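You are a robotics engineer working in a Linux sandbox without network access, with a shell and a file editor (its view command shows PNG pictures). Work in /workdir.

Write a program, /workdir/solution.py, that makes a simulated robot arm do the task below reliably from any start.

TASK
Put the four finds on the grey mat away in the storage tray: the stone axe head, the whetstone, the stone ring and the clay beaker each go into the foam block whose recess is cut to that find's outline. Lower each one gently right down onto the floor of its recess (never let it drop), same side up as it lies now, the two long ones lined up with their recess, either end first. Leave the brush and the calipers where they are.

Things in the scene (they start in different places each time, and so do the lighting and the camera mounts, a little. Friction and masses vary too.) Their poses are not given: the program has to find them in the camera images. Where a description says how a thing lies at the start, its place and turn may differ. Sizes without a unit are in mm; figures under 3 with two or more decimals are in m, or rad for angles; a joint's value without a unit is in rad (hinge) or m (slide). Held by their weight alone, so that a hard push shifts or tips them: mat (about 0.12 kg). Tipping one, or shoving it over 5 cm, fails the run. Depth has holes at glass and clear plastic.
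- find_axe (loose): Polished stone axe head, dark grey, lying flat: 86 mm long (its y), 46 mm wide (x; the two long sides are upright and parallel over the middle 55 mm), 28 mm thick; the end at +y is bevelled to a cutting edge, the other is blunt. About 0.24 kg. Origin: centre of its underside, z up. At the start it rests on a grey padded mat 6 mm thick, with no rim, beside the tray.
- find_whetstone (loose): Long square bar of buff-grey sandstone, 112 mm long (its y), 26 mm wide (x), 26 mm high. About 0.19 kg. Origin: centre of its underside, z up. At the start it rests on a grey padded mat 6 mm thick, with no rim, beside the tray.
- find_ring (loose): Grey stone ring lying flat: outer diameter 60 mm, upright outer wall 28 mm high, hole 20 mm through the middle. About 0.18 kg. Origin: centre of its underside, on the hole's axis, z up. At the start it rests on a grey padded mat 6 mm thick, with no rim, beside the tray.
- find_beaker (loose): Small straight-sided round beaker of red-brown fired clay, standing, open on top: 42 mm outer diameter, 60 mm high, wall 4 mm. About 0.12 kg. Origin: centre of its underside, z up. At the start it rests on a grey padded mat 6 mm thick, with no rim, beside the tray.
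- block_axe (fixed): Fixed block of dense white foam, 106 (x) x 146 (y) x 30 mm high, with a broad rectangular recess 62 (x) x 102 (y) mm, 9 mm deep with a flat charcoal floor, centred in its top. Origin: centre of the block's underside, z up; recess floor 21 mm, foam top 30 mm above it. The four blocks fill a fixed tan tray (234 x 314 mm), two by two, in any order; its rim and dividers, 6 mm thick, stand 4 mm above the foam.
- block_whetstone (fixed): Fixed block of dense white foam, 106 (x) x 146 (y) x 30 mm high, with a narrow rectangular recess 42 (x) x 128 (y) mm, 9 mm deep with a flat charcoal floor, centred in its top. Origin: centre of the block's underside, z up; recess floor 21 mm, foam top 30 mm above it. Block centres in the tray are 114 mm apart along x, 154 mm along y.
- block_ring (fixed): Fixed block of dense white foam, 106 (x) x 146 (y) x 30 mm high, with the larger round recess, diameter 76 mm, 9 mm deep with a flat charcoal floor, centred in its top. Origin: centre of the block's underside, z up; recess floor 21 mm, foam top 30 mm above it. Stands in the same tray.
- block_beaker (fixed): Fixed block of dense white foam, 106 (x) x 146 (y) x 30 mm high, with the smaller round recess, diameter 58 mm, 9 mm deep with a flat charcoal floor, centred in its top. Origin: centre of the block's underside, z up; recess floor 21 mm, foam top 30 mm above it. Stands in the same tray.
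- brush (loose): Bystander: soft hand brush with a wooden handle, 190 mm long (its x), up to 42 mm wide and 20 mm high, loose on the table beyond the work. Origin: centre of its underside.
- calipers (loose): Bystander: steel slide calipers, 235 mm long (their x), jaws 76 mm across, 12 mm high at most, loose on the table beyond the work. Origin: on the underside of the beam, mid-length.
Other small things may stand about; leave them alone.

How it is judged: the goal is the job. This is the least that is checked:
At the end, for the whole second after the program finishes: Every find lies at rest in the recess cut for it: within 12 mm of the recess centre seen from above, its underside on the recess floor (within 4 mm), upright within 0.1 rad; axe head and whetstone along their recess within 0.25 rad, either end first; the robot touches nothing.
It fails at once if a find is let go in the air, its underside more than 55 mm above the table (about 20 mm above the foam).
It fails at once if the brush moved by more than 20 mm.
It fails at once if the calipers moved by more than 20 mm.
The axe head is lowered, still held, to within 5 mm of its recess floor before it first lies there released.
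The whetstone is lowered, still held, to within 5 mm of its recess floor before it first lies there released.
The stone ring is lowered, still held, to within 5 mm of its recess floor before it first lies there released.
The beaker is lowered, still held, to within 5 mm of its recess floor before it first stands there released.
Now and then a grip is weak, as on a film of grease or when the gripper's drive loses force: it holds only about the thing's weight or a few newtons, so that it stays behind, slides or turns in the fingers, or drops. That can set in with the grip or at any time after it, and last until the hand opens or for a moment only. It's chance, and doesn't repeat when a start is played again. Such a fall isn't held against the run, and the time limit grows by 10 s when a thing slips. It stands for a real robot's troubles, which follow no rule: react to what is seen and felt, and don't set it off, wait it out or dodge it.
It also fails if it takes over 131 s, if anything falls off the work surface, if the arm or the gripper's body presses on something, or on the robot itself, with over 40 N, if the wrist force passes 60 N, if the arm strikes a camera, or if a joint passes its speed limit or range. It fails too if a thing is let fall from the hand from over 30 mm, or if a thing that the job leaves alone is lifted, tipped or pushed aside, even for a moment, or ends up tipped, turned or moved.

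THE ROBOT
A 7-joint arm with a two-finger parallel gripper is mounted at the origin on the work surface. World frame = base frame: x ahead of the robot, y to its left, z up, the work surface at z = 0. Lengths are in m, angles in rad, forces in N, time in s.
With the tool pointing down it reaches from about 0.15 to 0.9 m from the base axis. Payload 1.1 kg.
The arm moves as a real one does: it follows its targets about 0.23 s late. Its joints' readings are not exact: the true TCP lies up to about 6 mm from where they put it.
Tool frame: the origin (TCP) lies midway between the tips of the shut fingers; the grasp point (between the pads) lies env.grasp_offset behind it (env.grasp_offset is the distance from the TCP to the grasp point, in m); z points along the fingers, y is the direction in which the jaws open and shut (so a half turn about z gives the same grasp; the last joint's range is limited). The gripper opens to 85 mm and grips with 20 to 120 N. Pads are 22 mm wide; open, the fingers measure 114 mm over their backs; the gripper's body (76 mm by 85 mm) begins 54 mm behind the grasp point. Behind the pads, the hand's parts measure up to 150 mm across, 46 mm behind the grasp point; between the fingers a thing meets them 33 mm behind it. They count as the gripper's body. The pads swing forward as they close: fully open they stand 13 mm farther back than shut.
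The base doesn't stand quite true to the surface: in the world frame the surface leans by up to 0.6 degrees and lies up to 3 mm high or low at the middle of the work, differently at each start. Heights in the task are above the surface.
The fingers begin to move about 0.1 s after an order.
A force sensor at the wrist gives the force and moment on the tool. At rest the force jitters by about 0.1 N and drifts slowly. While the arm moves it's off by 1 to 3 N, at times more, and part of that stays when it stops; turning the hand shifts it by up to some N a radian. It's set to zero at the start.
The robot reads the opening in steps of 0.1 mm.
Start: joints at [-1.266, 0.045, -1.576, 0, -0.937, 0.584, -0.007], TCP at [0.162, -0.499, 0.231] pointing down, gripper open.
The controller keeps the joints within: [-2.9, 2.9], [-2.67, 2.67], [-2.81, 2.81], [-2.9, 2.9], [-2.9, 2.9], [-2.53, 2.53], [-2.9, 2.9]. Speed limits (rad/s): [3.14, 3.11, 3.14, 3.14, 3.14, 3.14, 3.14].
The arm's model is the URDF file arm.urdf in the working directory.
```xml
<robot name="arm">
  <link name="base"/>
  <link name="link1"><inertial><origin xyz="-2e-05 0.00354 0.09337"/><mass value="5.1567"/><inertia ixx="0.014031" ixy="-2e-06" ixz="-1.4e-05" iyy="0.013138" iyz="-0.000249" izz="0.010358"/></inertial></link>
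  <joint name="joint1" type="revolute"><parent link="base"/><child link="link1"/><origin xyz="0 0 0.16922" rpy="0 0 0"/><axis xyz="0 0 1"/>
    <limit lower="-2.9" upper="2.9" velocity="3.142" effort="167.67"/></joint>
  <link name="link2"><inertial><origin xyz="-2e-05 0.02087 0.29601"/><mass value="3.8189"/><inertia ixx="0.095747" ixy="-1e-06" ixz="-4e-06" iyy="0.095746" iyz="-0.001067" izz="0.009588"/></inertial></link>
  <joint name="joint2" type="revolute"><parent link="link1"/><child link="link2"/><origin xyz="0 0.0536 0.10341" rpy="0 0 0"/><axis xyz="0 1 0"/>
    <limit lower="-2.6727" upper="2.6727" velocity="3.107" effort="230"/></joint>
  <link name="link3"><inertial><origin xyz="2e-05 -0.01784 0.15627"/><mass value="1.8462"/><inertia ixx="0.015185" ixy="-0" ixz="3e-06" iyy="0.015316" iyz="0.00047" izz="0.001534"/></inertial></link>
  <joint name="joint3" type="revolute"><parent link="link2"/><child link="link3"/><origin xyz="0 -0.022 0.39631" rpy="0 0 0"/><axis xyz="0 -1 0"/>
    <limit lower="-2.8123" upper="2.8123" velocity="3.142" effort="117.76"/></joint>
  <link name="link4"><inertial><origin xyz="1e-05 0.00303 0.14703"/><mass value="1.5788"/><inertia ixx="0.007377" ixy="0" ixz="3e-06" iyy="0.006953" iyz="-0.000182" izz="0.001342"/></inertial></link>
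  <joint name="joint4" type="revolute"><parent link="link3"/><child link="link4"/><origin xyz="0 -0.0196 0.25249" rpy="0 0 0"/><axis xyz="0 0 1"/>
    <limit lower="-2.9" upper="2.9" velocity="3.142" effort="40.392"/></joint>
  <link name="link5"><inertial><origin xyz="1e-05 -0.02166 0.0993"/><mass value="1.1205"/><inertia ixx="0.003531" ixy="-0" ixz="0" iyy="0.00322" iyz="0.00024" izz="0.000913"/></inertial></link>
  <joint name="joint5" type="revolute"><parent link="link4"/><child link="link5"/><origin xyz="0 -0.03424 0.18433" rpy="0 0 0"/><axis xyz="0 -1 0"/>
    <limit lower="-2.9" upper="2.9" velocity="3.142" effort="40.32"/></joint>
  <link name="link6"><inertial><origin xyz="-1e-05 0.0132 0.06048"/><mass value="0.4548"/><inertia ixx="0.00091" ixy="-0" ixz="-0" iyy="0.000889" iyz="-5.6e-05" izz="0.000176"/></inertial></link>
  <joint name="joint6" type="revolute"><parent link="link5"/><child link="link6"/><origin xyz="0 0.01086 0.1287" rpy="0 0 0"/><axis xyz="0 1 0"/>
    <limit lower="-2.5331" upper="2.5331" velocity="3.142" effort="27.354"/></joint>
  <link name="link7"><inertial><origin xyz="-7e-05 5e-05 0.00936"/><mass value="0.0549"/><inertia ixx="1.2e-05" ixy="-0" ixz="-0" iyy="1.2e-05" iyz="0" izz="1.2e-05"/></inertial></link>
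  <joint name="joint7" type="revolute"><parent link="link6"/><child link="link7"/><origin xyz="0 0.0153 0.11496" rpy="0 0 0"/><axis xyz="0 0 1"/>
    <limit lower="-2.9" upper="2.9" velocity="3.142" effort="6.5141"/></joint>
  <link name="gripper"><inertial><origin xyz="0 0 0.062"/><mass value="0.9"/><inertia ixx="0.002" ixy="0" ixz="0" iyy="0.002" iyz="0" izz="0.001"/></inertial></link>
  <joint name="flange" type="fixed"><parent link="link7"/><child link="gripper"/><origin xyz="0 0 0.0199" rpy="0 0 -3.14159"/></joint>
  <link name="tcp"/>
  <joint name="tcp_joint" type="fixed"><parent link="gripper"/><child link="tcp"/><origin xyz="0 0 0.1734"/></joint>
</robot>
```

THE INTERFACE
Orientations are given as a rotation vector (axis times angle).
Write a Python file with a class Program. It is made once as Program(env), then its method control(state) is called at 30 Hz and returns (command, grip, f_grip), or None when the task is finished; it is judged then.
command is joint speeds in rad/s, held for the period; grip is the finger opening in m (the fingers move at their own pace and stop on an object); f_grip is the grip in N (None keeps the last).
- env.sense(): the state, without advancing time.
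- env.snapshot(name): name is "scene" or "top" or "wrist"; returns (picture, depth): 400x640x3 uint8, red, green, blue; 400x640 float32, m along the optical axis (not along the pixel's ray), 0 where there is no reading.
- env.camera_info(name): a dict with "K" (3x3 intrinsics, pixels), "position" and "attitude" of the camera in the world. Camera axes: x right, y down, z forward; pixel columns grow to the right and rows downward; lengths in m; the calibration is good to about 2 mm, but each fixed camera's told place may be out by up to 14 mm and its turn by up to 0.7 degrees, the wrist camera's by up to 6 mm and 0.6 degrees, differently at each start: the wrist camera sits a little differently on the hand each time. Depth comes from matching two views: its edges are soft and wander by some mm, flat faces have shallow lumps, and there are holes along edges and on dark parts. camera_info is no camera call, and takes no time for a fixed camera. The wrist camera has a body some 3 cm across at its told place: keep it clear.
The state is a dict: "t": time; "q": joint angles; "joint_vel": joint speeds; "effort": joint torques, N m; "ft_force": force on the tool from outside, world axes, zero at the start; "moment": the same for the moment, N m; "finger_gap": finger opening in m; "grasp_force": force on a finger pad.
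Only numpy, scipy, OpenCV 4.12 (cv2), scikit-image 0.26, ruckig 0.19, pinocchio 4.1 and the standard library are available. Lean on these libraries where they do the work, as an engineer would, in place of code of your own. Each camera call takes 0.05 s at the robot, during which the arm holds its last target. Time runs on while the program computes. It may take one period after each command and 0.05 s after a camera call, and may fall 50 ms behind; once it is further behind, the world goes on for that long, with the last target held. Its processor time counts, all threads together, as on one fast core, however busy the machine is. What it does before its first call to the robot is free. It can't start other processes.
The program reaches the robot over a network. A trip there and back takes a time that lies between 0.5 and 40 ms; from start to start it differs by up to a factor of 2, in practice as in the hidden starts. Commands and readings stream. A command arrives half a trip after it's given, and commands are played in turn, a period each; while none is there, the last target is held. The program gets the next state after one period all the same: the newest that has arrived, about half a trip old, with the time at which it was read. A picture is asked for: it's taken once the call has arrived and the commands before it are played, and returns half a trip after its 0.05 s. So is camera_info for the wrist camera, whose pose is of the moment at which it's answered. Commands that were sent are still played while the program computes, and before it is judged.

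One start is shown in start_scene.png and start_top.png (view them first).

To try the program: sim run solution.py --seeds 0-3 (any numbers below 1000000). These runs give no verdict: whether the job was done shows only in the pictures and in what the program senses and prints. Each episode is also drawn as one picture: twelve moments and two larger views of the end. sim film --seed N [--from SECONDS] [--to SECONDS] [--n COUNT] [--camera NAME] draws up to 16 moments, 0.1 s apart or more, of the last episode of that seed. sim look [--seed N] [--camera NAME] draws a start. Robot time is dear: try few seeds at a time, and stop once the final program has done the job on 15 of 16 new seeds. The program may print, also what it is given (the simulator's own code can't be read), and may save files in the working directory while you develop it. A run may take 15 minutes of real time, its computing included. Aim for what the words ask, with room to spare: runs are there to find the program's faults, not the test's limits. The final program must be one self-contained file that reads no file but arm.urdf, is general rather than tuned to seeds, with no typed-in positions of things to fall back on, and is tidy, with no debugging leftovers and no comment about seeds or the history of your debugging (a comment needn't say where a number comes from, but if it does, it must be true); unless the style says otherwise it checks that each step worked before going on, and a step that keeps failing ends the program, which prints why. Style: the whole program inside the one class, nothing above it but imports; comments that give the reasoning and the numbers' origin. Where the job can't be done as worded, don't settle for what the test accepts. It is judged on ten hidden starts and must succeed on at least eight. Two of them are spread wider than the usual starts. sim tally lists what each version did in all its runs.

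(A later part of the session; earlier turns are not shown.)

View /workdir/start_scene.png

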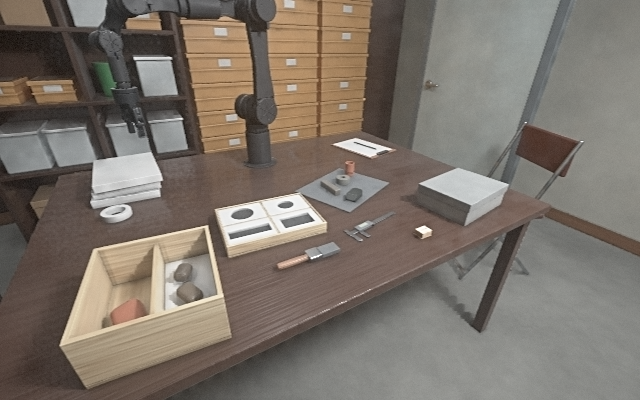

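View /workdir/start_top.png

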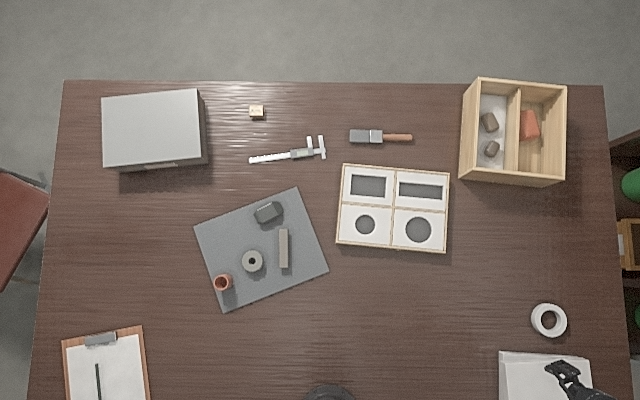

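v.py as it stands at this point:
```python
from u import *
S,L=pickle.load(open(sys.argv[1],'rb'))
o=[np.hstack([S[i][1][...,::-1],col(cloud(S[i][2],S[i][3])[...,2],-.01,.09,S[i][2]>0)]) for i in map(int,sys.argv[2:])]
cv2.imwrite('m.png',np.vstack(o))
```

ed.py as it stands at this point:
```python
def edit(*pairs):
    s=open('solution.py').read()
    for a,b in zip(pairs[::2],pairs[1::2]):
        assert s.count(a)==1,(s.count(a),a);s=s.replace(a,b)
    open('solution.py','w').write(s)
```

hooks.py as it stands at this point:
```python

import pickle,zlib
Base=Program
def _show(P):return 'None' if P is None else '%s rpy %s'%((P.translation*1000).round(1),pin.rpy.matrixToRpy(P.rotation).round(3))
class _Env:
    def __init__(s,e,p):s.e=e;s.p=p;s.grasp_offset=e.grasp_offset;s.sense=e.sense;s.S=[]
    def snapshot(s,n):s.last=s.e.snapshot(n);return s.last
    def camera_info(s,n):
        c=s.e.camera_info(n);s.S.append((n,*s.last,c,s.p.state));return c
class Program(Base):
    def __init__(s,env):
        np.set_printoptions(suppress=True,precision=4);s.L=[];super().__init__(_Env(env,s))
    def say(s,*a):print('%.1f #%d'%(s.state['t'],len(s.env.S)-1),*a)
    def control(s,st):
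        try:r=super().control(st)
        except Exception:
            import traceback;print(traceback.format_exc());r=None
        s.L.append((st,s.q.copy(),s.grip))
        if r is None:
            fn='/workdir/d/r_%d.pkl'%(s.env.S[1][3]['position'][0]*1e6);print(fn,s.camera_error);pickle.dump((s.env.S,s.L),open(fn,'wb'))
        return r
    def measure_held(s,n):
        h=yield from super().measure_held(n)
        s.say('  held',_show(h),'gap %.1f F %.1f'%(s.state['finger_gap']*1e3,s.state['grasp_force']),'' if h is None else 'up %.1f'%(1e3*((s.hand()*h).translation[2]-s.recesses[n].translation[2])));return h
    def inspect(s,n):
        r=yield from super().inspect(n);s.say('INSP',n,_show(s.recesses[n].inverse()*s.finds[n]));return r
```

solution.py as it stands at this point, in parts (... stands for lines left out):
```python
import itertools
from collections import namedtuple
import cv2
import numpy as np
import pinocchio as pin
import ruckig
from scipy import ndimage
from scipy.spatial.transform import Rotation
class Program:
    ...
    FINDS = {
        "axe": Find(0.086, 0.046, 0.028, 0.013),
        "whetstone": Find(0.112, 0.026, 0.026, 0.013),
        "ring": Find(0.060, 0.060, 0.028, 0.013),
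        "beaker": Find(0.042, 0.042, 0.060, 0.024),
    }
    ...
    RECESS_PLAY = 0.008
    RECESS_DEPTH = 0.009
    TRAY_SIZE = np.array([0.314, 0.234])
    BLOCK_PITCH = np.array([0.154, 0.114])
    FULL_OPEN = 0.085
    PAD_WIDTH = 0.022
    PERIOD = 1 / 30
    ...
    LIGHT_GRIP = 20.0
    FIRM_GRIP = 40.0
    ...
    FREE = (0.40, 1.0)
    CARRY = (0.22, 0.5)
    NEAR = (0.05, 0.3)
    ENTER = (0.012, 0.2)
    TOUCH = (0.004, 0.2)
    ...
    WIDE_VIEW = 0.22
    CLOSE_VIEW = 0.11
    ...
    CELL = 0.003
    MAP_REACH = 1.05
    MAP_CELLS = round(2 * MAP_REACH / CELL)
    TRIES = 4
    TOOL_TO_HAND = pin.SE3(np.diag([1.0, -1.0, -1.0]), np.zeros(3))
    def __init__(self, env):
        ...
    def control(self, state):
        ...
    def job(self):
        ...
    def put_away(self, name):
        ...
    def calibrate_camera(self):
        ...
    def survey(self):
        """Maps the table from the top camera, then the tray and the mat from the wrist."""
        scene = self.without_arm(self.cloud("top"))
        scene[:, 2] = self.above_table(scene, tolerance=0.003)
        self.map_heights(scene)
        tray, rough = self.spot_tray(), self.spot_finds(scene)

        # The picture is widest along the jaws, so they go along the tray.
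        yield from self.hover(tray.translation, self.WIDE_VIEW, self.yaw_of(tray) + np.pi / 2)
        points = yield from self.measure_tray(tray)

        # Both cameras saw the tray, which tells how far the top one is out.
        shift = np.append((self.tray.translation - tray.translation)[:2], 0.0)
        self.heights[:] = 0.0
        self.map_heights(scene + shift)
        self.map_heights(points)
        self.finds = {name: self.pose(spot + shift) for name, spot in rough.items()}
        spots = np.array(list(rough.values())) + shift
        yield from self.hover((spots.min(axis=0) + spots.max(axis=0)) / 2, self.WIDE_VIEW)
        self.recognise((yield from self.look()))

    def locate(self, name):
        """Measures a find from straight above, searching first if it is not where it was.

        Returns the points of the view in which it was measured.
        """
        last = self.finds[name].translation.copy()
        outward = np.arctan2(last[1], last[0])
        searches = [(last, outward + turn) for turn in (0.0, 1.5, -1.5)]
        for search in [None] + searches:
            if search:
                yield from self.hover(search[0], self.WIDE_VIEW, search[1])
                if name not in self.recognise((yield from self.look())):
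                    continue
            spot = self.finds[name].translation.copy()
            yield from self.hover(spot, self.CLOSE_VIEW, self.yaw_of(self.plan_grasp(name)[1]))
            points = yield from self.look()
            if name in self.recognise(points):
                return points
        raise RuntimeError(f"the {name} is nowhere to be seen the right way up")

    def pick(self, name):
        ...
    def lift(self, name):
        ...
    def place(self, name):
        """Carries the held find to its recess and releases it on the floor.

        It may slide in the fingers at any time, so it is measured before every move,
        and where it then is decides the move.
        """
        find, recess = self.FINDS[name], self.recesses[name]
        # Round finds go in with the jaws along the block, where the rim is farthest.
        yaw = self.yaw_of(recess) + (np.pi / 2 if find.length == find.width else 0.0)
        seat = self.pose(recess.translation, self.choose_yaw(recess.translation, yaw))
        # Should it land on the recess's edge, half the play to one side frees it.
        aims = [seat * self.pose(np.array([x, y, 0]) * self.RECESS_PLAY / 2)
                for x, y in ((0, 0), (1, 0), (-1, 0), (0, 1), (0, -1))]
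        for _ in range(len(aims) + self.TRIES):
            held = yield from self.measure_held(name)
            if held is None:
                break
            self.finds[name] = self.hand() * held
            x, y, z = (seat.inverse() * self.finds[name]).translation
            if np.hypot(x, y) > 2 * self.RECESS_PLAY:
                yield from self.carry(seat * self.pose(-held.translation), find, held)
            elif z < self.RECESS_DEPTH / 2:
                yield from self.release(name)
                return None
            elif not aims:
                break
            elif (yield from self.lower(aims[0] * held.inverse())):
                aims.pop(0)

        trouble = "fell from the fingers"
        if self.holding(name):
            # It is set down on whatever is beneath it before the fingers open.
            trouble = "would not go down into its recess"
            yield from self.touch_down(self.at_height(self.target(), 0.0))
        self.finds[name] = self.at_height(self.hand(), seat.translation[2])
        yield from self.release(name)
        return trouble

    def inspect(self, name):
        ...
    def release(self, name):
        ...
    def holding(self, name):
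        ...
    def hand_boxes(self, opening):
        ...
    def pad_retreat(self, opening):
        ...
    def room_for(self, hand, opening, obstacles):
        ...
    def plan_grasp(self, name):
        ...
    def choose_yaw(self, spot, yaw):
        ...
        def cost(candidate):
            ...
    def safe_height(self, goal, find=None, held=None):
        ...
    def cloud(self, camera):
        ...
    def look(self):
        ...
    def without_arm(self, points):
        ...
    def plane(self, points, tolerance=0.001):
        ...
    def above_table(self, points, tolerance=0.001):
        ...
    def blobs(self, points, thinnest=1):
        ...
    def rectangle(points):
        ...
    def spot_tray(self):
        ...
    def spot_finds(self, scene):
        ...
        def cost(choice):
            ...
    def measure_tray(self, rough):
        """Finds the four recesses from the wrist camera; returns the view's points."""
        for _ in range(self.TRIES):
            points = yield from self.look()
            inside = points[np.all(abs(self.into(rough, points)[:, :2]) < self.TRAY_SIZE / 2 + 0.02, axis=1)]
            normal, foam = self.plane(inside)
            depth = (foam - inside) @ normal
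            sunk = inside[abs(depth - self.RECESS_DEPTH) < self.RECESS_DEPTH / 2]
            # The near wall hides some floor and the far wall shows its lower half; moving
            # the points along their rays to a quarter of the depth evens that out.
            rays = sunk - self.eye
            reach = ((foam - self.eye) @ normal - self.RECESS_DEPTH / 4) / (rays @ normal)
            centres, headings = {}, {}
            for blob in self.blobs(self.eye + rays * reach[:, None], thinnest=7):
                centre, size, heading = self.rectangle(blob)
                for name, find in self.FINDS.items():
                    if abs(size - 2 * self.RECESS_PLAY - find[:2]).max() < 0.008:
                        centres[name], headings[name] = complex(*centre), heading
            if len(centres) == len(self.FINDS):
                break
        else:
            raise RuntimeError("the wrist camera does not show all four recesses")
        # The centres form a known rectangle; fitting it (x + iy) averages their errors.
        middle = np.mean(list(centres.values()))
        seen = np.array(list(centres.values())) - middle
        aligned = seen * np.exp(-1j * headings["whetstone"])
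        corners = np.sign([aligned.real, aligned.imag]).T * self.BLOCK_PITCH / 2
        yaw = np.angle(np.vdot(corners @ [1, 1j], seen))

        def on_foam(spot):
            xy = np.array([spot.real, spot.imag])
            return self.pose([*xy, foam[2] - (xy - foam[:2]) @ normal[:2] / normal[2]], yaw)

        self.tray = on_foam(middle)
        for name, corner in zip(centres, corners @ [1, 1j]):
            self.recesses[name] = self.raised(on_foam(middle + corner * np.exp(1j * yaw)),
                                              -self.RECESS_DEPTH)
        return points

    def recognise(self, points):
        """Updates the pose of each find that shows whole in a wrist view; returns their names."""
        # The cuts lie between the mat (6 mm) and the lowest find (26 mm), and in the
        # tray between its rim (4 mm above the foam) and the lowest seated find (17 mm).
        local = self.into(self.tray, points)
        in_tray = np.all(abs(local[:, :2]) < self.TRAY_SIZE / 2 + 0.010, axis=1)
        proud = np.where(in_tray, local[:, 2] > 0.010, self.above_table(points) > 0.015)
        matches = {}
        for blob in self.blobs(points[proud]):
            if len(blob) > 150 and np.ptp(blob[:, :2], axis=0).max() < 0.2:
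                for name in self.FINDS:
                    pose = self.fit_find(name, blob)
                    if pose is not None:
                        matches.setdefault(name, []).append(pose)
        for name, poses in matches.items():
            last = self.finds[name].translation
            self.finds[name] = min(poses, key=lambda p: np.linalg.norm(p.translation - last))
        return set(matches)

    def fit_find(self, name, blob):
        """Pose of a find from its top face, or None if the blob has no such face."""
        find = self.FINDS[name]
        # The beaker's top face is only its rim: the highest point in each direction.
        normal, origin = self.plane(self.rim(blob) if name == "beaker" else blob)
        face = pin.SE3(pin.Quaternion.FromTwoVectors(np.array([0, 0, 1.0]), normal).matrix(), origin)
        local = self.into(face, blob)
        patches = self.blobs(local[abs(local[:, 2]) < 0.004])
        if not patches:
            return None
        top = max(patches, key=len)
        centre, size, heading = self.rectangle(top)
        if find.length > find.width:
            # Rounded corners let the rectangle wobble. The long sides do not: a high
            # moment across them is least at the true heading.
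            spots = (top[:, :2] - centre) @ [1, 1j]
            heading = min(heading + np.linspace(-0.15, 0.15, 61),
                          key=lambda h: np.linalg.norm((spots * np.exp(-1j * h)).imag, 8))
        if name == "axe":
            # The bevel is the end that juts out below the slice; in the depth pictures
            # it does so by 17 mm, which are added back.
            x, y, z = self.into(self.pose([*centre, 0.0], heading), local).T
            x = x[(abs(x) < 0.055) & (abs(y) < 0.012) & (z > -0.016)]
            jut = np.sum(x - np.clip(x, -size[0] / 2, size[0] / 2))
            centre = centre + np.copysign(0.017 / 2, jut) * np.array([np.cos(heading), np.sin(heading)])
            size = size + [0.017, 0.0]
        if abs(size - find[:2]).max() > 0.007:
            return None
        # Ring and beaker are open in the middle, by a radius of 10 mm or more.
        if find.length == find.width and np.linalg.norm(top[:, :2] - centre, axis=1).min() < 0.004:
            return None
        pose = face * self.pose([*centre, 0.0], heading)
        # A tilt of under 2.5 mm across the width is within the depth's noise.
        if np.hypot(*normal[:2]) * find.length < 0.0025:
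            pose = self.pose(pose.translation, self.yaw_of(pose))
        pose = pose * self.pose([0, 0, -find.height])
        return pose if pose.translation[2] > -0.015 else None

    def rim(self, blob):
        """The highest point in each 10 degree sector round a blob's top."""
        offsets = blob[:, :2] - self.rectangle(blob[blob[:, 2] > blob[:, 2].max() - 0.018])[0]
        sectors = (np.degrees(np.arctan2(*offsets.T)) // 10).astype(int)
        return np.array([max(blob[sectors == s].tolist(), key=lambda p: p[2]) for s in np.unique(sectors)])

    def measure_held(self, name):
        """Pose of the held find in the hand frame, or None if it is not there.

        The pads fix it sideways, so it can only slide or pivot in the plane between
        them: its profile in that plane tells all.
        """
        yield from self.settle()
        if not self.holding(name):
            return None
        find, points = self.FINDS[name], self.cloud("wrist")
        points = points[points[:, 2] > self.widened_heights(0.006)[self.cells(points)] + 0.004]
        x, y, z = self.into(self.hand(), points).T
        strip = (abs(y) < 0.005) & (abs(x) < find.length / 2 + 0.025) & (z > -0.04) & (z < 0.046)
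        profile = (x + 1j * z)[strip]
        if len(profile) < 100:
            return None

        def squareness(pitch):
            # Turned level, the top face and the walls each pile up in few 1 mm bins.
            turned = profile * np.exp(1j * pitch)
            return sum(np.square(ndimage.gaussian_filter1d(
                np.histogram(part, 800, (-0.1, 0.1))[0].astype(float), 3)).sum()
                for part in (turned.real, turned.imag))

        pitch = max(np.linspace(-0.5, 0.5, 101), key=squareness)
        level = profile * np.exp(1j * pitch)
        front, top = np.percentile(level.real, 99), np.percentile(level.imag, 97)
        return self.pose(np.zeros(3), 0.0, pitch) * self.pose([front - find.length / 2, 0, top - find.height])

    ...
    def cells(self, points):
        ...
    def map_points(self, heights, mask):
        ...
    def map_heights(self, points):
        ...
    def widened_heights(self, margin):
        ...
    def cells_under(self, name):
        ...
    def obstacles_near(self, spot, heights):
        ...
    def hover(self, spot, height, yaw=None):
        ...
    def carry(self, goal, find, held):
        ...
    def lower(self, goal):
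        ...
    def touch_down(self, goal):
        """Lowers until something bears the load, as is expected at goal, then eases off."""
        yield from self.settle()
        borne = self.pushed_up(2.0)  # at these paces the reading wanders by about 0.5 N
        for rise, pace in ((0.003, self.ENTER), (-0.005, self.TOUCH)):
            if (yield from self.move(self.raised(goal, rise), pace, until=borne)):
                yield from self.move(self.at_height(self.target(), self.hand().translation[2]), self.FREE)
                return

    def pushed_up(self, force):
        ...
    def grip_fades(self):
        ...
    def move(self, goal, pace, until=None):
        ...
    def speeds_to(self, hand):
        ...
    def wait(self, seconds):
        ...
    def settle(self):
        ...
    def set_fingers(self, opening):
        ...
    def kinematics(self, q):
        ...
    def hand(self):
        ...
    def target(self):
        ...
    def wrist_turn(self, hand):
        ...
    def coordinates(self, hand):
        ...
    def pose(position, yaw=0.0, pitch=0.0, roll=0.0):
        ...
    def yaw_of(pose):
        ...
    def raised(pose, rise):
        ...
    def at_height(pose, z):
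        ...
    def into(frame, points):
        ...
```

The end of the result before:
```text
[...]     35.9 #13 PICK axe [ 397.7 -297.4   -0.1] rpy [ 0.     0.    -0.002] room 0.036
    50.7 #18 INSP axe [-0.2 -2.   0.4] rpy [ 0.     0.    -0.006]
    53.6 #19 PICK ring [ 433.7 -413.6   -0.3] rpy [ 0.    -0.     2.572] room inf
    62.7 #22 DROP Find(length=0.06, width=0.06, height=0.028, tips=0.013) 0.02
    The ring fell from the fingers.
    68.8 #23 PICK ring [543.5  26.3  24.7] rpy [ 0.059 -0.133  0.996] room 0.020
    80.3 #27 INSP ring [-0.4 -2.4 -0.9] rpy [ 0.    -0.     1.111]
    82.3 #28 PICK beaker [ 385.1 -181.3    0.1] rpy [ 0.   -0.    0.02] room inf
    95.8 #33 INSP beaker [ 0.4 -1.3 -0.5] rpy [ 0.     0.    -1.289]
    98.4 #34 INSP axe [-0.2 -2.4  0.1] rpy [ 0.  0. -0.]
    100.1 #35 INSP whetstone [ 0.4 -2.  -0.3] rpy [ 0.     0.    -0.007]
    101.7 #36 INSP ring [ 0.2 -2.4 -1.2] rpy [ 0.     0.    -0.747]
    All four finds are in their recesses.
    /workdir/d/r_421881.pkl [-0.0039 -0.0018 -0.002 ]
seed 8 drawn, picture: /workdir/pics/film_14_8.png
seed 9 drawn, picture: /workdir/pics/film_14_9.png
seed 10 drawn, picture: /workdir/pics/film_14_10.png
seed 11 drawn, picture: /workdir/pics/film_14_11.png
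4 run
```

```bash
cd /workdir; rm d/r_459830.pkl d/r_447372.pkl d/r_421881.pkl; python v.py d/r_469475.pkl 19 20 21
```

View /workdir/m.png

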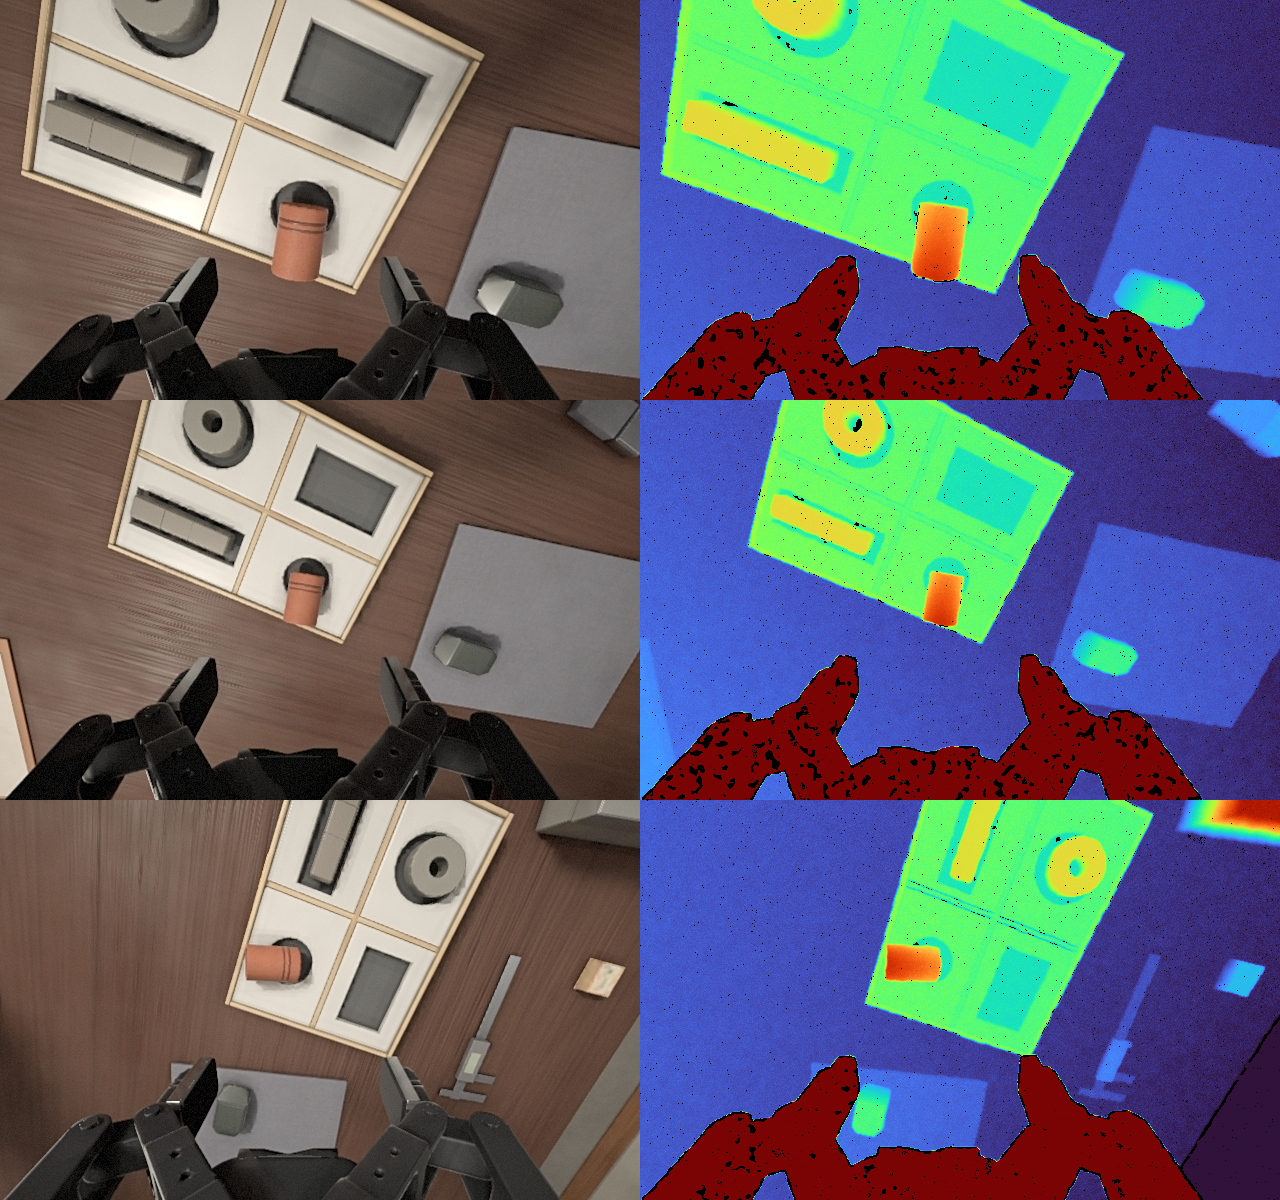

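```bash
cd /workdir; python - <<'E'
from ed import edit
s=open('solution.py').read()
def between(a,b): return s[s.index(a):s.index(b)]
edit(between('        searches = [(last','        raise RuntimeError(f"the {name} is nowhere'),'''        # Two close looks, then wide ones turned three ways, as the hand hides one side.
        for turn in (None, None, 0.0, 1.5, -1.5):
            if turn is not None:
                yield from self.hover(last, self.WIDE_VIEW, outward + turn)
                if not self.recognise((yield from self.look()), [name]):
                    continue
            spot = self.finds[name].translation.copy()
            yield from self.hover(spot, self.CLOSE_VIEW, self.yaw_of(self.plan_grasp(name)[1]))
            points = yield from self.look()
            if (self.recognise(points, [name])
                    and np.linalg.norm(self.finds[name].translation - spot) < 0.04):
                return points
''',
'''        self.recognise((yield from self.look()))

''','''        self.recognise((yield from self.look()), self.FINDS)

''',
between('    def recognise','        # The cuts lie'),'''    def recognise(self, points, names):
        """Updates the poses of the named finds that show whole in a wrist view; True if any."""
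''',
between('        proud = np.where','        for name, poses in matches'),'''        heights = self.above_table(points)
        proud = np.where(in_tray, local[:, 2] > 0.010, heights > 0.015)
        matches = {}
        for blob in self.blobs(np.column_stack([points, heights])[proud]):
            # Not specks, not boxes, and taller than the brush (20 mm), which is axe-sized.
            if (len(blob) > 150 and np.ptp(blob[:, :2], axis=0).max() < 0.2
                    and np.percentile(blob[:, 3], 75) > 0.023):
                for name in names:
                    pose = self.fit_find(name, blob[:, :3])
                    if pose is not None:
                        matches.setdefault(name, []).append(pose)
''','return set(matches)','return bool(matches)',
'''        pose = pose * self.pose([0, 0, -find.height])
        return pose if pose.translation[2] > -0.015 else None''','''        return pose * self.pose([0, 0, -find.height])''',
'elif z < self.RECESS_DEPTH / 2:','elif z < 0.004:  # on the floor, not on the foam 9 mm higher',
'''            inside = points[np.all(abs(self.into(rough, points)[:, :2]) < self.TRAY_SIZE / 2 + 0.02, axis=1)]
''','''            offsets = abs(self.into(rough, points)[:, :2])
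            inside = points[np.all(offsets < self.TRAY_SIZE / 2 + 0.02, axis=1)]
''',
'''        face = pin.SE3(pin.Quaternion.FromTwoVectors(np.array([0, 0, 1.0]), normal).matrix(), origin)
''','''        lean = pin.Quaternion.FromTwoVectors(np.array([0, 0, 1.0]), normal)
        face = pin.SE3(lean.matrix(), origin)
''',
'''            centre = centre + np.copysign(0.017 / 2, jut) * np.array([np.cos(heading), np.sin(heading)])
            size = size + [0.017, 0.0]
''','''            centre += np.copysign(0.017 / 2, jut) * np.array([np.cos(heading), np.sin(heading)])
            size[0] += 0.017
        # Whole faces measure up to about 4 mm under size; the finds differ by 18 mm or more.
''',
'''        return np.array([max(blob[sectors == s].tolist(), key=lambda p: p[2]) for s in np.unique(sectors)])''',
'''        parts = [blob[sectors == sector] for sector in np.unique(sectors)]
        return np.array([part[part[:, 2].argmax()] for part in parts])''',
'''        return self.pose(np.zeros(3), 0.0, pitch) * self.pose([front - find.length / 2, 0, top - find.height])''',
'''        underside = self.pose([front - find.length / 2, 0, top - find.height])
        return self.pose([0, 0, 0], pitch=pitch) * underside''',
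'''                yield from self.move(self.at_height(self.target(), self.hand().translation[2]), self.FREE)
''','''                contact = self.at_height(self.target(), self.hand().translation[2])
                yield from self.move(contact, self.FREE)
''',
'''        points = points[points[:, 2] > self.widened''','''        # What stands out of the map, along the middle of the jaws, is the find.
        points = points[points[:, 2] > self.widened''')
E
awk 'length>100' solution.py; sed -n 1,135p solution.py; sim run solution.py --seeds 100-103
```

```text
        return np.column_stack([(np.argwhere(mask) + 0.5) * self.CELL - self.MAP_REACH, heights[mask]])
import itertools
from collections import namedtuple

import cv2
import numpy as np
import pinocchio as pin
import ruckig
from scipy import ndimage
from scipy.spatial.transform import Rotation


class Program:
    """Puts the four finds into their foam recesses.

    The top camera says roughly where things are; the wrist camera, calibrated on
    the fingers, measures them from close by. Only depth is used, since glare can
    turn a charcoal floor as white as the foam. Each find is looked at, gripped,
    measured again in the hand, lowered until the floor is felt, released and
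    inspected. One that slips or sits badly is picked up again from where it lies.

    Poses have z up. The hand's is at the TCP with x towards the wrist camera and
    y along the jaws; a find's or a recess's is at the centre of its underside or
    floor with x along its length. Steps that take time are generators that yield
    one joint-speed command per period. Units are m, rad, N and s.
    """

    # Sizes are the task's. `tips` is how far above the underside the fingertips
    # grip: the 9 mm recess plus 4 mm to clear the foam, or, on the beaker, as low
    # as keeps its rim on the pads.
    Find = namedtuple("Find", "length width height tips")
    FINDS = {
        "axe": Find(0.086, 0.046, 0.028, 0.013),
        "whetstone": Find(0.112, 0.026, 0.026, 0.013),
        "ring": Find(0.060, 0.060, 0.028, 0.013),
        "beaker": Find(0.042, 0.042, 0.060, 0.024),
    }
    # From the task as well; every recess is its find's outline plus 8 mm all round.
    RECESS_PLAY = 0.008
    RECESS_DEPTH = 0.009
    TRAY_SIZE = np.array([0.314, 0.234])
    BLOCK_PITCH = np.array([0.154, 0.114])
    FULL_OPEN = 0.085
    PAD_WIDTH = 0.022
    PERIOD = 1 / 30

    # The pads swing forward as they tighten and would press a find into the mat, so
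    # they shut with the least force and tighten in the air, to over 15 times the weight.
    LIGHT_GRIP = 20.0
    FIRM_GRIP = 40.0

    # Paces as (speed, acceleration). The arm runs on for 0.23 s after a contact;
    # touching the table at 8 mm/s gave under 20 N.
    FREE = (0.40, 1.0)
    CARRY = (0.22, 0.5)
    NEAR = (0.05, 0.3)
    ENTER = (0.012, 0.2)
    TOUCH = (0.004, 0.2)

    # TCP heights above a thing for the wrist camera, which sits 0.14 m higher:
    # the whole tray fits the picture from the first, one find from the second.
    WIDE_VIEW = 0.22
    CLOSE_VIEW = 0.11

    # The height map covers the arm's reach in cells of about one top-camera pixel.
    CELL = 0.003
    MAP_REACH = 1.05
    MAP_CELLS = round(2 * MAP_REACH / CELL)

    TRIES = 4
    TOOL_TO_HAND = pin.SE3(np.diag([1.0, -1.0, -1.0]), np.zeros(3))

    def __init__(self, env):
        self.env = env
        self.model = pin.buildModelFromUrdf("arm.urdf")
        self.data = self.model.createData()
        self.tcp = self.model.getFrameId("tcp")
        self.random = np.random.default_rng(0)
        self.state = env.sense()
        self.q = np.array(self.state["q"])  # the joint target, tracked as it is commanded
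        self.wrist_split = self.q[4] + self.q[5]
        self.grip, self.grip_force = self.FULL_OPEN, self.LIGHT_GRIP
        self.camera_error = np.zeros(3)  # of the wrist camera, in the hand frame
        self.eye = None  # the camera's place for the latest picture
        self.heights = np.zeros((self.MAP_CELLS, self.MAP_CELLS))
        self.tray = None  # pose of the middle of the foam's top
        self.recesses = {}  # name -> pose
        self.finds = {}  # name -> pose where last seen
        self.steps = self.job()

    def control(self, state):
        self.state = state
        try:
            speeds = next(self.steps)
        except StopIteration:
            return None
        except RuntimeError as reason:
            print(f"Stopped: {reason}")
            return None
        self.q = self.q + speeds * self.PERIOD
        return speeds, self.grip, self.grip_force

    # ------------------------------------------------------------------ the job

    def job(self):
        yield from self.calibrate_camera()
        yield from self.survey()
        # Far recesses first, so that little is carried over finds already put away.
        mat = np.mean([pose.translation for pose in self.finds.values()], axis=0)
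        todo = sorted(self.FINDS, key=lambda n: -np.linalg.norm(self.recesses[n].translation - mat))
        failures = dict.fromkeys(self.FINDS, 0)
        while todo:
            # A find that is hemmed in (under 6 mm of room) waits for its neighbours to go.
            name = max(todo, key=lambda n: min(self.plan_grasp(n)[0], 0.006))
            trouble = yield from self.put_away(name)
            if trouble:
                print(f"The {name} {trouble}.")
                failures[name] += 1
                if failures[name] == self.TRIES:
                    raise RuntimeError(f"the {name} is not in its recess after {self.TRIES} tries")
                continue
            todo.remove(name)
            if not todo and any(failures.values()):
                # A mishap may have knocked one of the others out of place.
                for other in self.FINDS:
                    if other != name and (yield from self.inspect(other)):
                        todo.append(other)
        print("All four finds are in their recesses.")

    def put_away(self, name):
        """One try at one find. Like each of its steps, returns what went wrong, or None."""
        yield from self.locate(name)
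        for step in (self.pick, self.lift, self.place, self.inspect):
            trouble = yield from step(name)
            if trouble:
                return trouble
seed 100: ran (88.73 s, 1.14 s of it while the program computed)
  peaks (forces smoothed over 0.04 s; joint_speed as a share of its limit): {'wrist_N': 12.77, 'joint_speed': 0.37}
  printed:
    The ring slipped as it was lifted.
    All four finds are in their recesses.
seed 101: ran (72.17 s, 0.77 s of it while the program computed)
  peaks (forces smoothed over 0.04 s; joint_speed as a share of its limit): {'wrist_N': 13.17, 'joint_speed': 0.4}
  printed:
    All four finds are in their recesses.
seed 102: ran (97.6 s, 1.09 s of it while the program computed)
  peaks (forces smoothed over 0.04 s; joint_speed as a share of its limit): {'wrist_N': 14.59, 'joint_speed': 0.4}
  printed:
    The ring slipped as it was lifted.
    The axe slipped as it was lifted.
    All four finds are in their recesses.
seed 103: ran (75.37 s, 0.74 s of it while the program computed)
  peaks (forces smoothed over 0.04 s; joint_speed as a share of its limit): {'wrist_N': 15.55, 'joint_speed': 0.46}
  printed:
    All four finds are in their recesses.
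seed 100 drawn, picture: /workdir/pics/film_18_100.png
seed 101 drawn, picture: /workdir/pics/film_18_101.png
seed 102 drawn, picture: /workdir/pics/film_18_102.png
seed 103 drawn, picture: /workdir/pics/film_18_103.png
4 run
```

View /workdir/pics/film_18_102.png

```bash
cd /workdir; sed -i 's/pickle.dump((s.env.S,s.L)/pickle.dump((s.env.S[:20],s.L)/' hooks.py; cat solution.py hooks.py > dev.py; sim run dev.py --seeds 102; sed -n '135,$p' solution.py | head -330
```

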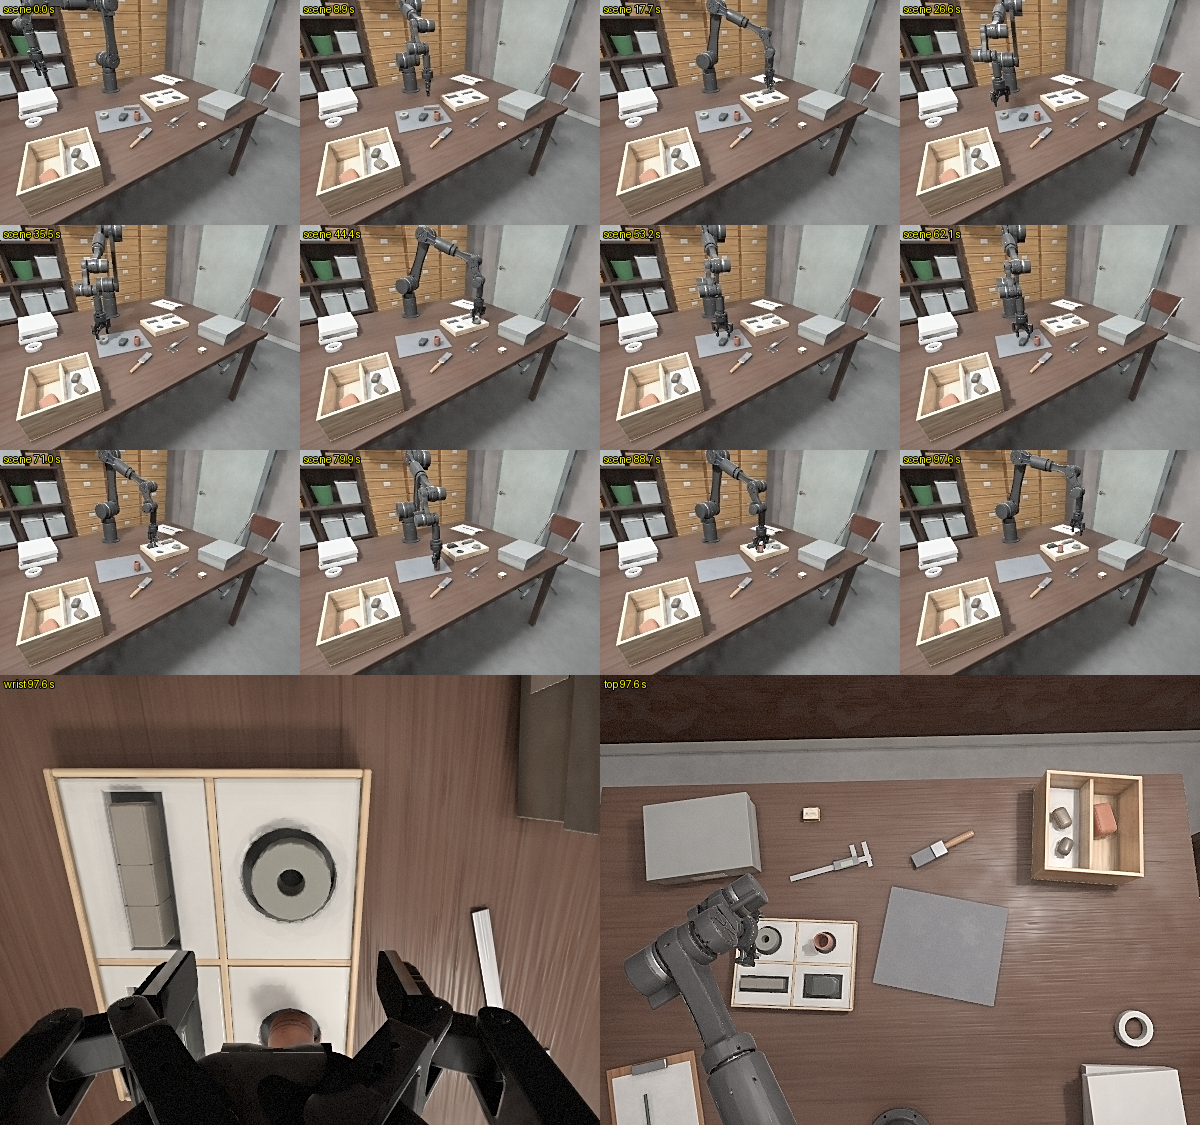

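```text
seed 102: ran (74.86 s, 0.9 s of it while the program computed)
  peaks (forces smoothed over 0.04 s; joint_speed as a share of its limit): {'wrist_N': 14.66, 'joint_speed': 0.4}
  printed:
    13.3 #5   held [ -1.1   0.  -12. ] rpy [ 0. -0.  0.] gap 24.8 F 46.4 up -5.1
    13.4 #6   held [ -1.1   0.  -12.2] rpy [ 0. -0.  0.] gap 24.8 F 46.4 up -4.9
    16.9 #7   held [ -0.7   0.  -12.3] rpy [ 0. -0.  0.] gap 24.8 F 46.4 up 25.1
    20.5 #8   held [ -1.1   0.  -12.3] rpy [ 0. -0.  0.] gap 24.8 F 47.7 up 0.2
    22.7 #9 INSP whetstone [ 1.4 -1.5  0.2] rpy [ 0.     0.    -0.002]
    29.9 #11   held [-1.7  0.  -7.4] rpy [ 0. -0.  0.] gap 58.1 F 44.2 up -7.1
    30.0 #12   held [-1.9  0.  -7.6] rpy [ 0. -0.  0.] gap 58.1 F 44.2 up -6.9
    34.5 #13   held [-1.8  0.  -7.8] rpy [ 0. -0.  0.] gap 58.1 F 44.3 up 25.2
    38.3 #14   held [-2.   0.  -7.8] rpy [ 0. -0.  0.] gap 58.1 F 45.0 up -0.5
    40.6 #15 INSP ring [ 0.6 -2.3 -0.2] rpy [ 0.     0.    -1.181]
    47.4 #17   held [-1.7  0.  -9.7] rpy [0.   0.02 0.  ] gap 44.8 F 48.2 up -6.0
    47.5 #18   held [ -1.4   0.  -10. ] rpy [0.   0.01 0.  ] gap 44.8 F 48.2 up -5.9
    50.9 #19   held [ -1.7   0.  -10.1] rpy [0.   0.02 0.  ] gap 44.8 F 48.3 up 27.1
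    54.3 #20   held [ -1.9   0.  -10. ] rpy [0.   0.03 0.  ] gap 44.8 F 49.3 up 0.7
    56.6 #21 INSP axe [ 1.1 -1.   0.1] rpy [ 0.    -0.     0.008]
    63.3 #23   held [  0.7   0.  -21.8] rpy [ 0. -0.  0.] gap 41.0 F 42.2 up -6.6
    63.5 #24   held [  1.1   0.  -21.8] rpy [-0.   -0.01  0.  ] gap 41.0 F 42.2 up -6.3
    67.1 #25   held [  0.5   0.  -22.2] rpy [ 0. -0.  0.] gap 41.0 F 42.2 up 25.5
    71.0 #26   held [  0.6   0.  -22. ] rpy [ 0. -0.  0.] gap 41.0 F 43.0 up -0.8
    73.3 #27 INSP beaker [-0.7 -1.9 -0.4] rpy [ 0.    -0.     1.326]
    All four finds are in their recesses.
    /workdir/d/r_436043.pkl [ 0.003   0.0013 -0.0057]
seed 102 drawn, picture: /workdir/pics/film_19_102.png
1 run
                return trouble
        return None

    def calibrate_camera(self):
        """Measures the wrist camera's offset on the shut pads, whose true place is known."""
        yield from self.set_fingers(0.0)
        x, y, z = self.into(self.hand(), self.cloud("wrist")).T
        # The windows are the pads' extent, allowing for the 6 mm the mount may be out.
        pad_top = 2 * self.env.grasp_offset
        fingers = (abs(x) < 0.02) & (abs(y) < 0.025) & (z > 0.010) & (z < pad_top - 0.010)
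        if fingers.sum() < 100:
            raise RuntimeError("the wrist camera does not see the fingers")
        dy = np.percentile(y[fingers], [2, 98]).mean()
        dx = np.median(x[fingers & (abs(y - dy) < 0.004)]) - self.PAD_WIDTH / 2
        ledge = (abs(x - dx) < 0.008) & (abs(y - dy) < 0.002) & (abs(z - pad_top) < 0.008)
        if ledge.sum() < 10:
            raise RuntimeError("the wrist camera does not see the top of the pads")
        self.camera_error = np.array([dx, dy, np.median(z[ledge]) - pad_top])
        self.grip = self.FULL_OPEN

    def survey(self):
        """Maps the table from the top camera, then the tray and the mat from the wrist."""
        scene = self.without_arm(self.cloud("top"))
        scene[:, 2] = self.above_table(scene, tolerance=0.003)
        self.map_heights(scene)
        tray, rough = self.spot_tray(), self.spot_finds(scene)

        # The picture is widest along the jaws, so they go along the tray.
        yield from self.hover(tray.translation, self.WIDE_VIEW, self.yaw_of(tray) + np.pi / 2)
        points = yield from self.measure_tray(tray)

        # Both cameras saw the tray, which tells how far the top one is out.
        shift = np.append((self.tray.translation - tray.translation)[:2], 0.0)
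        self.heights[:] = 0.0
        self.map_heights(scene + shift)
        self.map_heights(points)
        self.finds = {name: self.pose(spot + shift) for name, spot in rough.items()}
        spots = np.array(list(rough.values())) + shift
        yield from self.hover((spots.min(axis=0) + spots.max(axis=0)) / 2, self.WIDE_VIEW)
        self.recognise((yield from self.look()), self.FINDS)

    def locate(self, name):
        """Measures a find from straight above, searching first if it is not where it was.

        Returns the points of the view in which it was measured.
        """
        last = self.finds[name].translation.copy()
        outward = np.arctan2(last[1], last[0])
        # Two close looks, then wide ones turned three ways, as the hand hides one side.
        for turn in (None, None, 0.0, 1.5, -1.5):
            if turn is not None:
                yield from self.hover(last, self.WIDE_VIEW, outward + turn)
                if not self.recognise((yield from self.look()), [name]):
                    continue
            spot = self.finds[name].translation.copy()
            yield from self.hover(spot, self.CLOSE_VIEW, self.yaw_of(self.plan_grasp(name)[1]))
            points = yield from self.look()
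            if (self.recognise(points, [name])
                    and np.linalg.norm(self.finds[name].translation - spot) < 0.04):
                return points
        raise RuntimeError(f"the {name} is nowhere to be seen the right way up")

    def pick(self, name):
        """Brings the fingers down either side of a find and shuts them on it."""
        find = self.FINDS[name]
        room, grasp, opening = self.plan_grasp(name)
        if room <= 0.0:
            return "has no room beside it for the fingers"
        above = grasp * self.pose([0, 0, find.height - find.tips + 0.012])
        self.grip, self.grip_force = opening, self.LIGHT_GRIP
        yield from self.move(self.at_height(above, self.target().translation[2]), self.FREE)
        yield from self.move(above, self.CARRY)
        yield from self.settle()
        # 8 N is well over the 3 N by which the sensor is off in motion.
        if (yield from self.move(grasp, self.NEAR, until=self.pushed_up(8.0))):
            yield from self.move(above, self.FREE)
            return "could not be reached: the fingers met something"
        yield from self.settle()
        yield from self.set_fingers(0.0)
        if not self.holding(name):
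            yield from self.release(name)
            return "was not gripped across its width"
        under = self.cells_under(name)
        self.heights[under] = np.minimum(self.heights[under], self.finds[name].translation[2])
        return None

    def lift(self, name):
        """Tries the grip with a short lift, while a fall would still be harmless."""
        source, grasp = self.finds[name], self.target()
        yield from self.move(self.raised(grasp, 0.018), self.NEAR)
        self.grip_force = self.FIRM_GRIP
        held = yield from self.measure_held(name)
        # 4 mm is a third of the height over which the pads hold a stone.
        if held is not None and (grasp * held).translation[2] > source.translation[2] - 0.004:
            return None
        if self.holding(name):
            sag = 0.0 if held is None else source.translation[2] - (grasp * held).translation[2]
            yield from self.touch_down(self.raised(grasp, sag))
        yield from self.release(name)
        return "slipped as it was lifted"

    def place(self, name):
        """Carries the held find to its recess and releases it on the floor.

        It may slide in the fingers at any time, so it is measured before every move,
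        and where it then is decides the move.
        """
        find, recess = self.FINDS[name], self.recesses[name]
        # Round finds go in with the jaws along the block, where the rim is farthest.
        yaw = self.yaw_of(recess) + (np.pi / 2 if find.length == find.width else 0.0)
        seat = self.pose(recess.translation, self.choose_yaw(recess.translation, yaw))
        # Should it land on the recess's edge, half the play to one side frees it.
        aims = [seat * self.pose(np.array([x, y, 0]) * self.RECESS_PLAY / 2)
                for x, y in ((0, 0), (1, 0), (-1, 0), (0, 1), (0, -1))]
        for _ in range(len(aims) + self.TRIES):
            held = yield from self.measure_held(name)
            if held is None:
                break
            self.finds[name] = self.hand() * held
            x, y, z = (seat.inverse() * self.finds[name]).translation
            if np.hypot(x, y) > 2 * self.RECESS_PLAY:
                yield from self.carry(seat * self.pose(-held.translation), find, held)
            elif z < 0.004:  # on the floor, not on the foam 9 mm higher
                yield from self.release(name)
                return None
            elif not aims:
                break
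            elif (yield from self.lower(aims[0] * held.inverse())):
                aims.pop(0)

        trouble = "fell from the fingers"
        if self.holding(name):
            # It is set down on whatever is beneath it before the fingers open.
            trouble = "would not go down into its recess"
            yield from self.touch_down(self.at_height(self.target(), 0.0))
        self.finds[name] = self.at_height(self.hand(), seat.translation[2])
        yield from self.release(name)
        return trouble

    def inspect(self, name):
        """Checks that a released find lies level, down in its recess and along it."""
        points = yield from self.locate(name)
        recess, find = self.recesses[name], self.FINDS[name]
        lying = recess.inverse() * self.finds[name]
        # Depth is taken from the foam in the same picture, so the arm's errors drop out.
        around = self.into(recess, points) - [0, 0, self.RECESS_DEPTH]
        foam = around[np.all(abs(around) < [*self.BLOCK_PITCH / 2, 0.005], axis=1), 2]
        # Each limit is a little inside the task's (12 mm, 4 mm, 0.1 rad, 0.25 rad).
        if (np.linalg.norm(lying.translation[:2]) < 0.010
                and abs(lying.translation[2] - np.median(foam)) < 0.0035
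                and lying.rotation[2, 2] > np.cos(0.08)
                and (find.length == find.width or abs(lying.rotation[1, 0]) < 0.2)):
            return None
        return "does not sit properly in its recess"

    def release(self, name):
        """Opens just enough to stay clear of the tray's rim, and rises off the find."""
        find = self.FINDS[name]
        gap = max(find.width, self.state["finger_gap"])
        yield from self.set_fingers(min(gap + 0.014, self.FULL_OPEN))
        yield from self.move(self.raised(self.target(), find.height), self.CARRY)

    def holding(self, name):
        """Whether the gap fits the find; held by the very tips, it reads some mm less."""
        return -0.010 < self.state["finger_gap"] - self.FINDS[name].width < 0.005

    # ----------------------------------------------------------------- planning

    def hand_boxes(self, opening):
        """The hand as boxes: centre x, y, half size x, y, and underside above the TCP.

        From the task's figures; the linkage starts at the top of the pads, and the
        camera's place is the one camera_info tells.
        """
        tips, side = self.pad_retreat(opening), opening / 2
        return [(0.0, side + 0.007, 0.012, 0.008, tips),
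                (0.0, -side - 0.007, 0.012, 0.008, tips),
                (0.0, 0.0, 0.020, side + 0.026, tips + 2 * self.env.grasp_offset),
                (0.0, 0.0, 0.020, 0.075, 0.058),
                (0.0, 0.0, 0.043, 0.043, 0.068),
                (0.070, 0.0, 0.032, 0.025, 0.120)]

    def pad_retreat(self, opening):
        """How far the fingertips stand behind the TCP: a parabola to the task's 13 mm."""
        return 0.013 * (opening / self.FULL_OPEN) ** 2

    def room_for(self, hand, opening, obstacles):
        """Least sideways distance from the hand to an obstacle that reaches up to it."""
        local, room = self.into(hand, obstacles), np.inf
        for x, y, half_x, half_y, underside in self.hand_boxes(opening):
            outside = abs(local[local[:, 2] > underside, :2] - [x, y]) - [half_x, half_y]
            room = outside.max(axis=1).min(initial=room)
        return room

    def plan_grasp(self, name):
        """Returns (room, hand pose, opening) of the best grasp across a find's width."""
        find, pose = self.FINDS[name], self.finds[name]
        others = self.heights.copy()
        others[self.cells_under(name)] = 0.0
        obstacles = self.obstacles_near(pose.translation, others)
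        is_round = find.length == find.width
        turns = np.linspace(0, 2 * np.pi, 24 if is_round else 2, endpoint=False)
        # 12 mm off the middle, the pads are still on the axe's parallel sides.
        shifts = [0.0] if is_round else [0.0, 0.012, -0.012]
        now, options = self.wrist_turn(self.target()), []
        for turn, shift, spare in itertools.product(turns, shifts, (0.020, 0.012)):
            hand = pose * self.pose([shift, 0, find.tips - self.pad_retreat(find.width)], turn)
            if abs(self.wrist_turn(hand)) > 2.3:
                continue
            room = self.room_for(hand, find.width + spare, obstacles)
            # Room counts up to 12 mm; then a wide opening, a central grip, a short turn.
            merit = (min(room, 0.012) + 0.4 * spare - 0.5 * abs(shift) - (room < 0.003)
                     - 0.001 * abs(self.wrist_turn(hand) - now))
            options.append((merit, room, hand, find.width + spare))
        return max(options, key=lambda option: option[0])[1:]

    def choose_yaw(self, spot, yaw):
        """Picks yaw or its opposite: in the wrist's range, camera clear, and the nearer."""
        obstacles = self.obstacles_near(spot + [0, 0, 0.1], self.heights)

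        def cost(candidate):
            hand = self.pose(spot, candidate)
            turn = self.wrist_turn(hand)
            return (abs(turn) > 2.4, self.room_for(hand, 0.0, obstacles) < 0.01,
                    abs(turn - self.wrist_turn(self.target())))

        return min(yaw, yaw + np.pi, key=cost)

    def safe_height(self, goal, find=None, held=None):
        """Lowest TCP height at which hand and held find pass 12 mm clear on the way to goal."""
        margin = 0.012
        grid = list(itertools.product(np.linspace(-1, 1, 9), repeat=2))
        boxes = self.hand_boxes(find.width if find else self.FULL_OPEN)
        outline = [(x + u * half_x, y + v * half_y, z)
                   for x, y, half_x, half_y, z in boxes for u, v in grid]
        if find:
            outline += [held.act(np.array([u * find.length, v * find.width, 0]) / 2)
                        for u, v in grid]
        outline = np.array(outline)
        path = np.linspace(self.coordinates(self.target()), self.coordinates(goal), 50)
        swept = np.vstack([self.into(self.pose(c[:3], c[3]).inverse(), outline) for c in path])
        below = self.widened_heights(margin)[self.cells(swept)]
        return (below - np.tile(outline[:, 2], len(path))).max() + margin

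    # --------------------------------------------------------------- perception

    def cloud(self, camera):
        """World points of one depth picture, without those smeared across edges."""
        depth = self.env.snapshot(camera)[1]
        info = self.env.camera_info(camera)
        (fx, _, cx), (_, fy, cy), _ = info["K"]
        smooth = cv2.medianBlur(depth, 3)
        # A face that falls away by over six pixel widths per pixel is such a smear.
        slope = np.hypot(*np.gradient(smooth)) * fx
        v, u = np.nonzero((depth > 0) & (slope < 6 * smooth))
        rays = np.column_stack([(u - cx) / fx, (v - cy) / fy, np.ones(len(u))])
        self.eye = np.array(info["position"])
        if camera == "wrist":
            self.eye -= self.hand().rotation @ self.camera_error
        points = Rotation.from_rotvec(info["attitude"]).apply(rays * smooth[v, u, None]) + self.eye
        return points[(points[:, 2] > -0.04) & (abs(points[:, :2]).max(axis=1) < self.MAP_REACH)]

    def look(self):
        """The wrist camera's points below the empty hand; they also update the map."""
        yield from self.settle()
        points = self.cloud("wrist")
        local = self.into(self.hand(), points)
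        points = points[(local[:, 2] < -0.015) | (np.hypot(local[:, 0], local[:, 1]) > 0.1)]
        self.map_heights(points)
        return points

    def without_arm(self, points):
        """Drops the points on the robot; 0.12 m round its axes takes in the wrist camera."""
        tcp = self.hand().translation
        chain = [joint.translation for joint in self.data.oMi][2:] + [tcp]
        axes = np.vstack([np.linspace(a, b, 8) for a, b in zip(chain, chain[1:])])
        arm = points[:, 2] > tcp[2] - 0.03
        arm[arm] = np.linalg.norm(points[arm, None] - axes, axis=2).min(axis=1) < 0.12
        return points[~arm]

    def plane(self, points, tolerance=0.001):
        """(upward normal, point) of the best-supported plane within 0.6 rad of level."""
        sample = points[self.random.integers(len(points), size=1500)]
        a, b, c = sample.reshape(3, -1, 3)
        normals = np.vstack([np.cross(b - a, c - a)[:-1], [0, 0, 1]])
        normals /= np.linalg.norm(normals, axis=1, keepdims=True) + 1e-12
        near = abs(sample @ normals.T - np.sum(a * normals, axis=1)) < tolerance
        support = near.sum(axis=0) * (abs(normals[:, 2]) > np.cos(0.6))
        inliers = sample[near[:, support.argmax()]]
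        centre = inliers.mean(axis=0)
        normal = np.linalg.svd(inliers - centre, full_matrices=False)[2][-1]
        return normal * np.copysign(1, normal[2]), centre

    def above_table(self, points, tolerance=0.001):
        """Heights above the table: mat and foam are parallel to it, and it is the lowest."""
        low = points[:, 2] < 0.05
        level = points @ self.plane(points[low], tolerance)[0]
        return level - np.median(level[level < np.percentile(level[low], 3) + 3 * tolerance])

    def blobs(self, points, thinnest=1):
        """Splits points into groups that touch, seen from above.

        Parts narrower than `thinnest` cells are left out.
        """
        cells = self.cells(points)
        mask = np.zeros(self.heights.shape, np.uint8)
        mask[cells] = 1
        if thinnest > 1:
            disc = cv2.getStructuringElement(cv2.MORPH_ELLIPSE, (thinnest, thinnest))
            mask = cv2.morphologyEx(mask, cv2.MORPH_OPEN, disc)
        labels = cv2.connectedComponents(cv2.dilate(mask, np.ones((2, 2))))[1][cells]
        return [points[labels == i] for i in np.flatnonzero(np.bincount(labels) > 25) if i]

    @staticmethod
    def rectangle(points):
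        """(centre, [length, width], heading) of the smallest rectangle round points' x, y."""
        centre, size, angle = cv2.minAreaRect(np.float32(points[:, :2] * 1000))
        heading = np.radians(angle + (90 if size[0] < size[1] else 0))
        return np.array(centre) / 1000, np.sort(size)[::-1] / 1000, heading

    def spot_tray(self):
        """Rough pose of the tray: the broad plateau of its size, 20 to 50 mm high."""
        filled = self.widened_heights(self.CELL)
        plateaus = self.blobs(self.map_points(filled, (filled > 0.02) & (filled < 0.05)), 21)
        for centre, size, heading in map(self.rectangle, plateaus):
            # Soft edges and the widening add about 15 mm.
            if abs(size - 0.015 - self.TRAY_SIZE).max() < 0.025:
                return self.pose([*centre, 0.0], heading)
        raise RuntimeError("the top camera does not show the tray")
```

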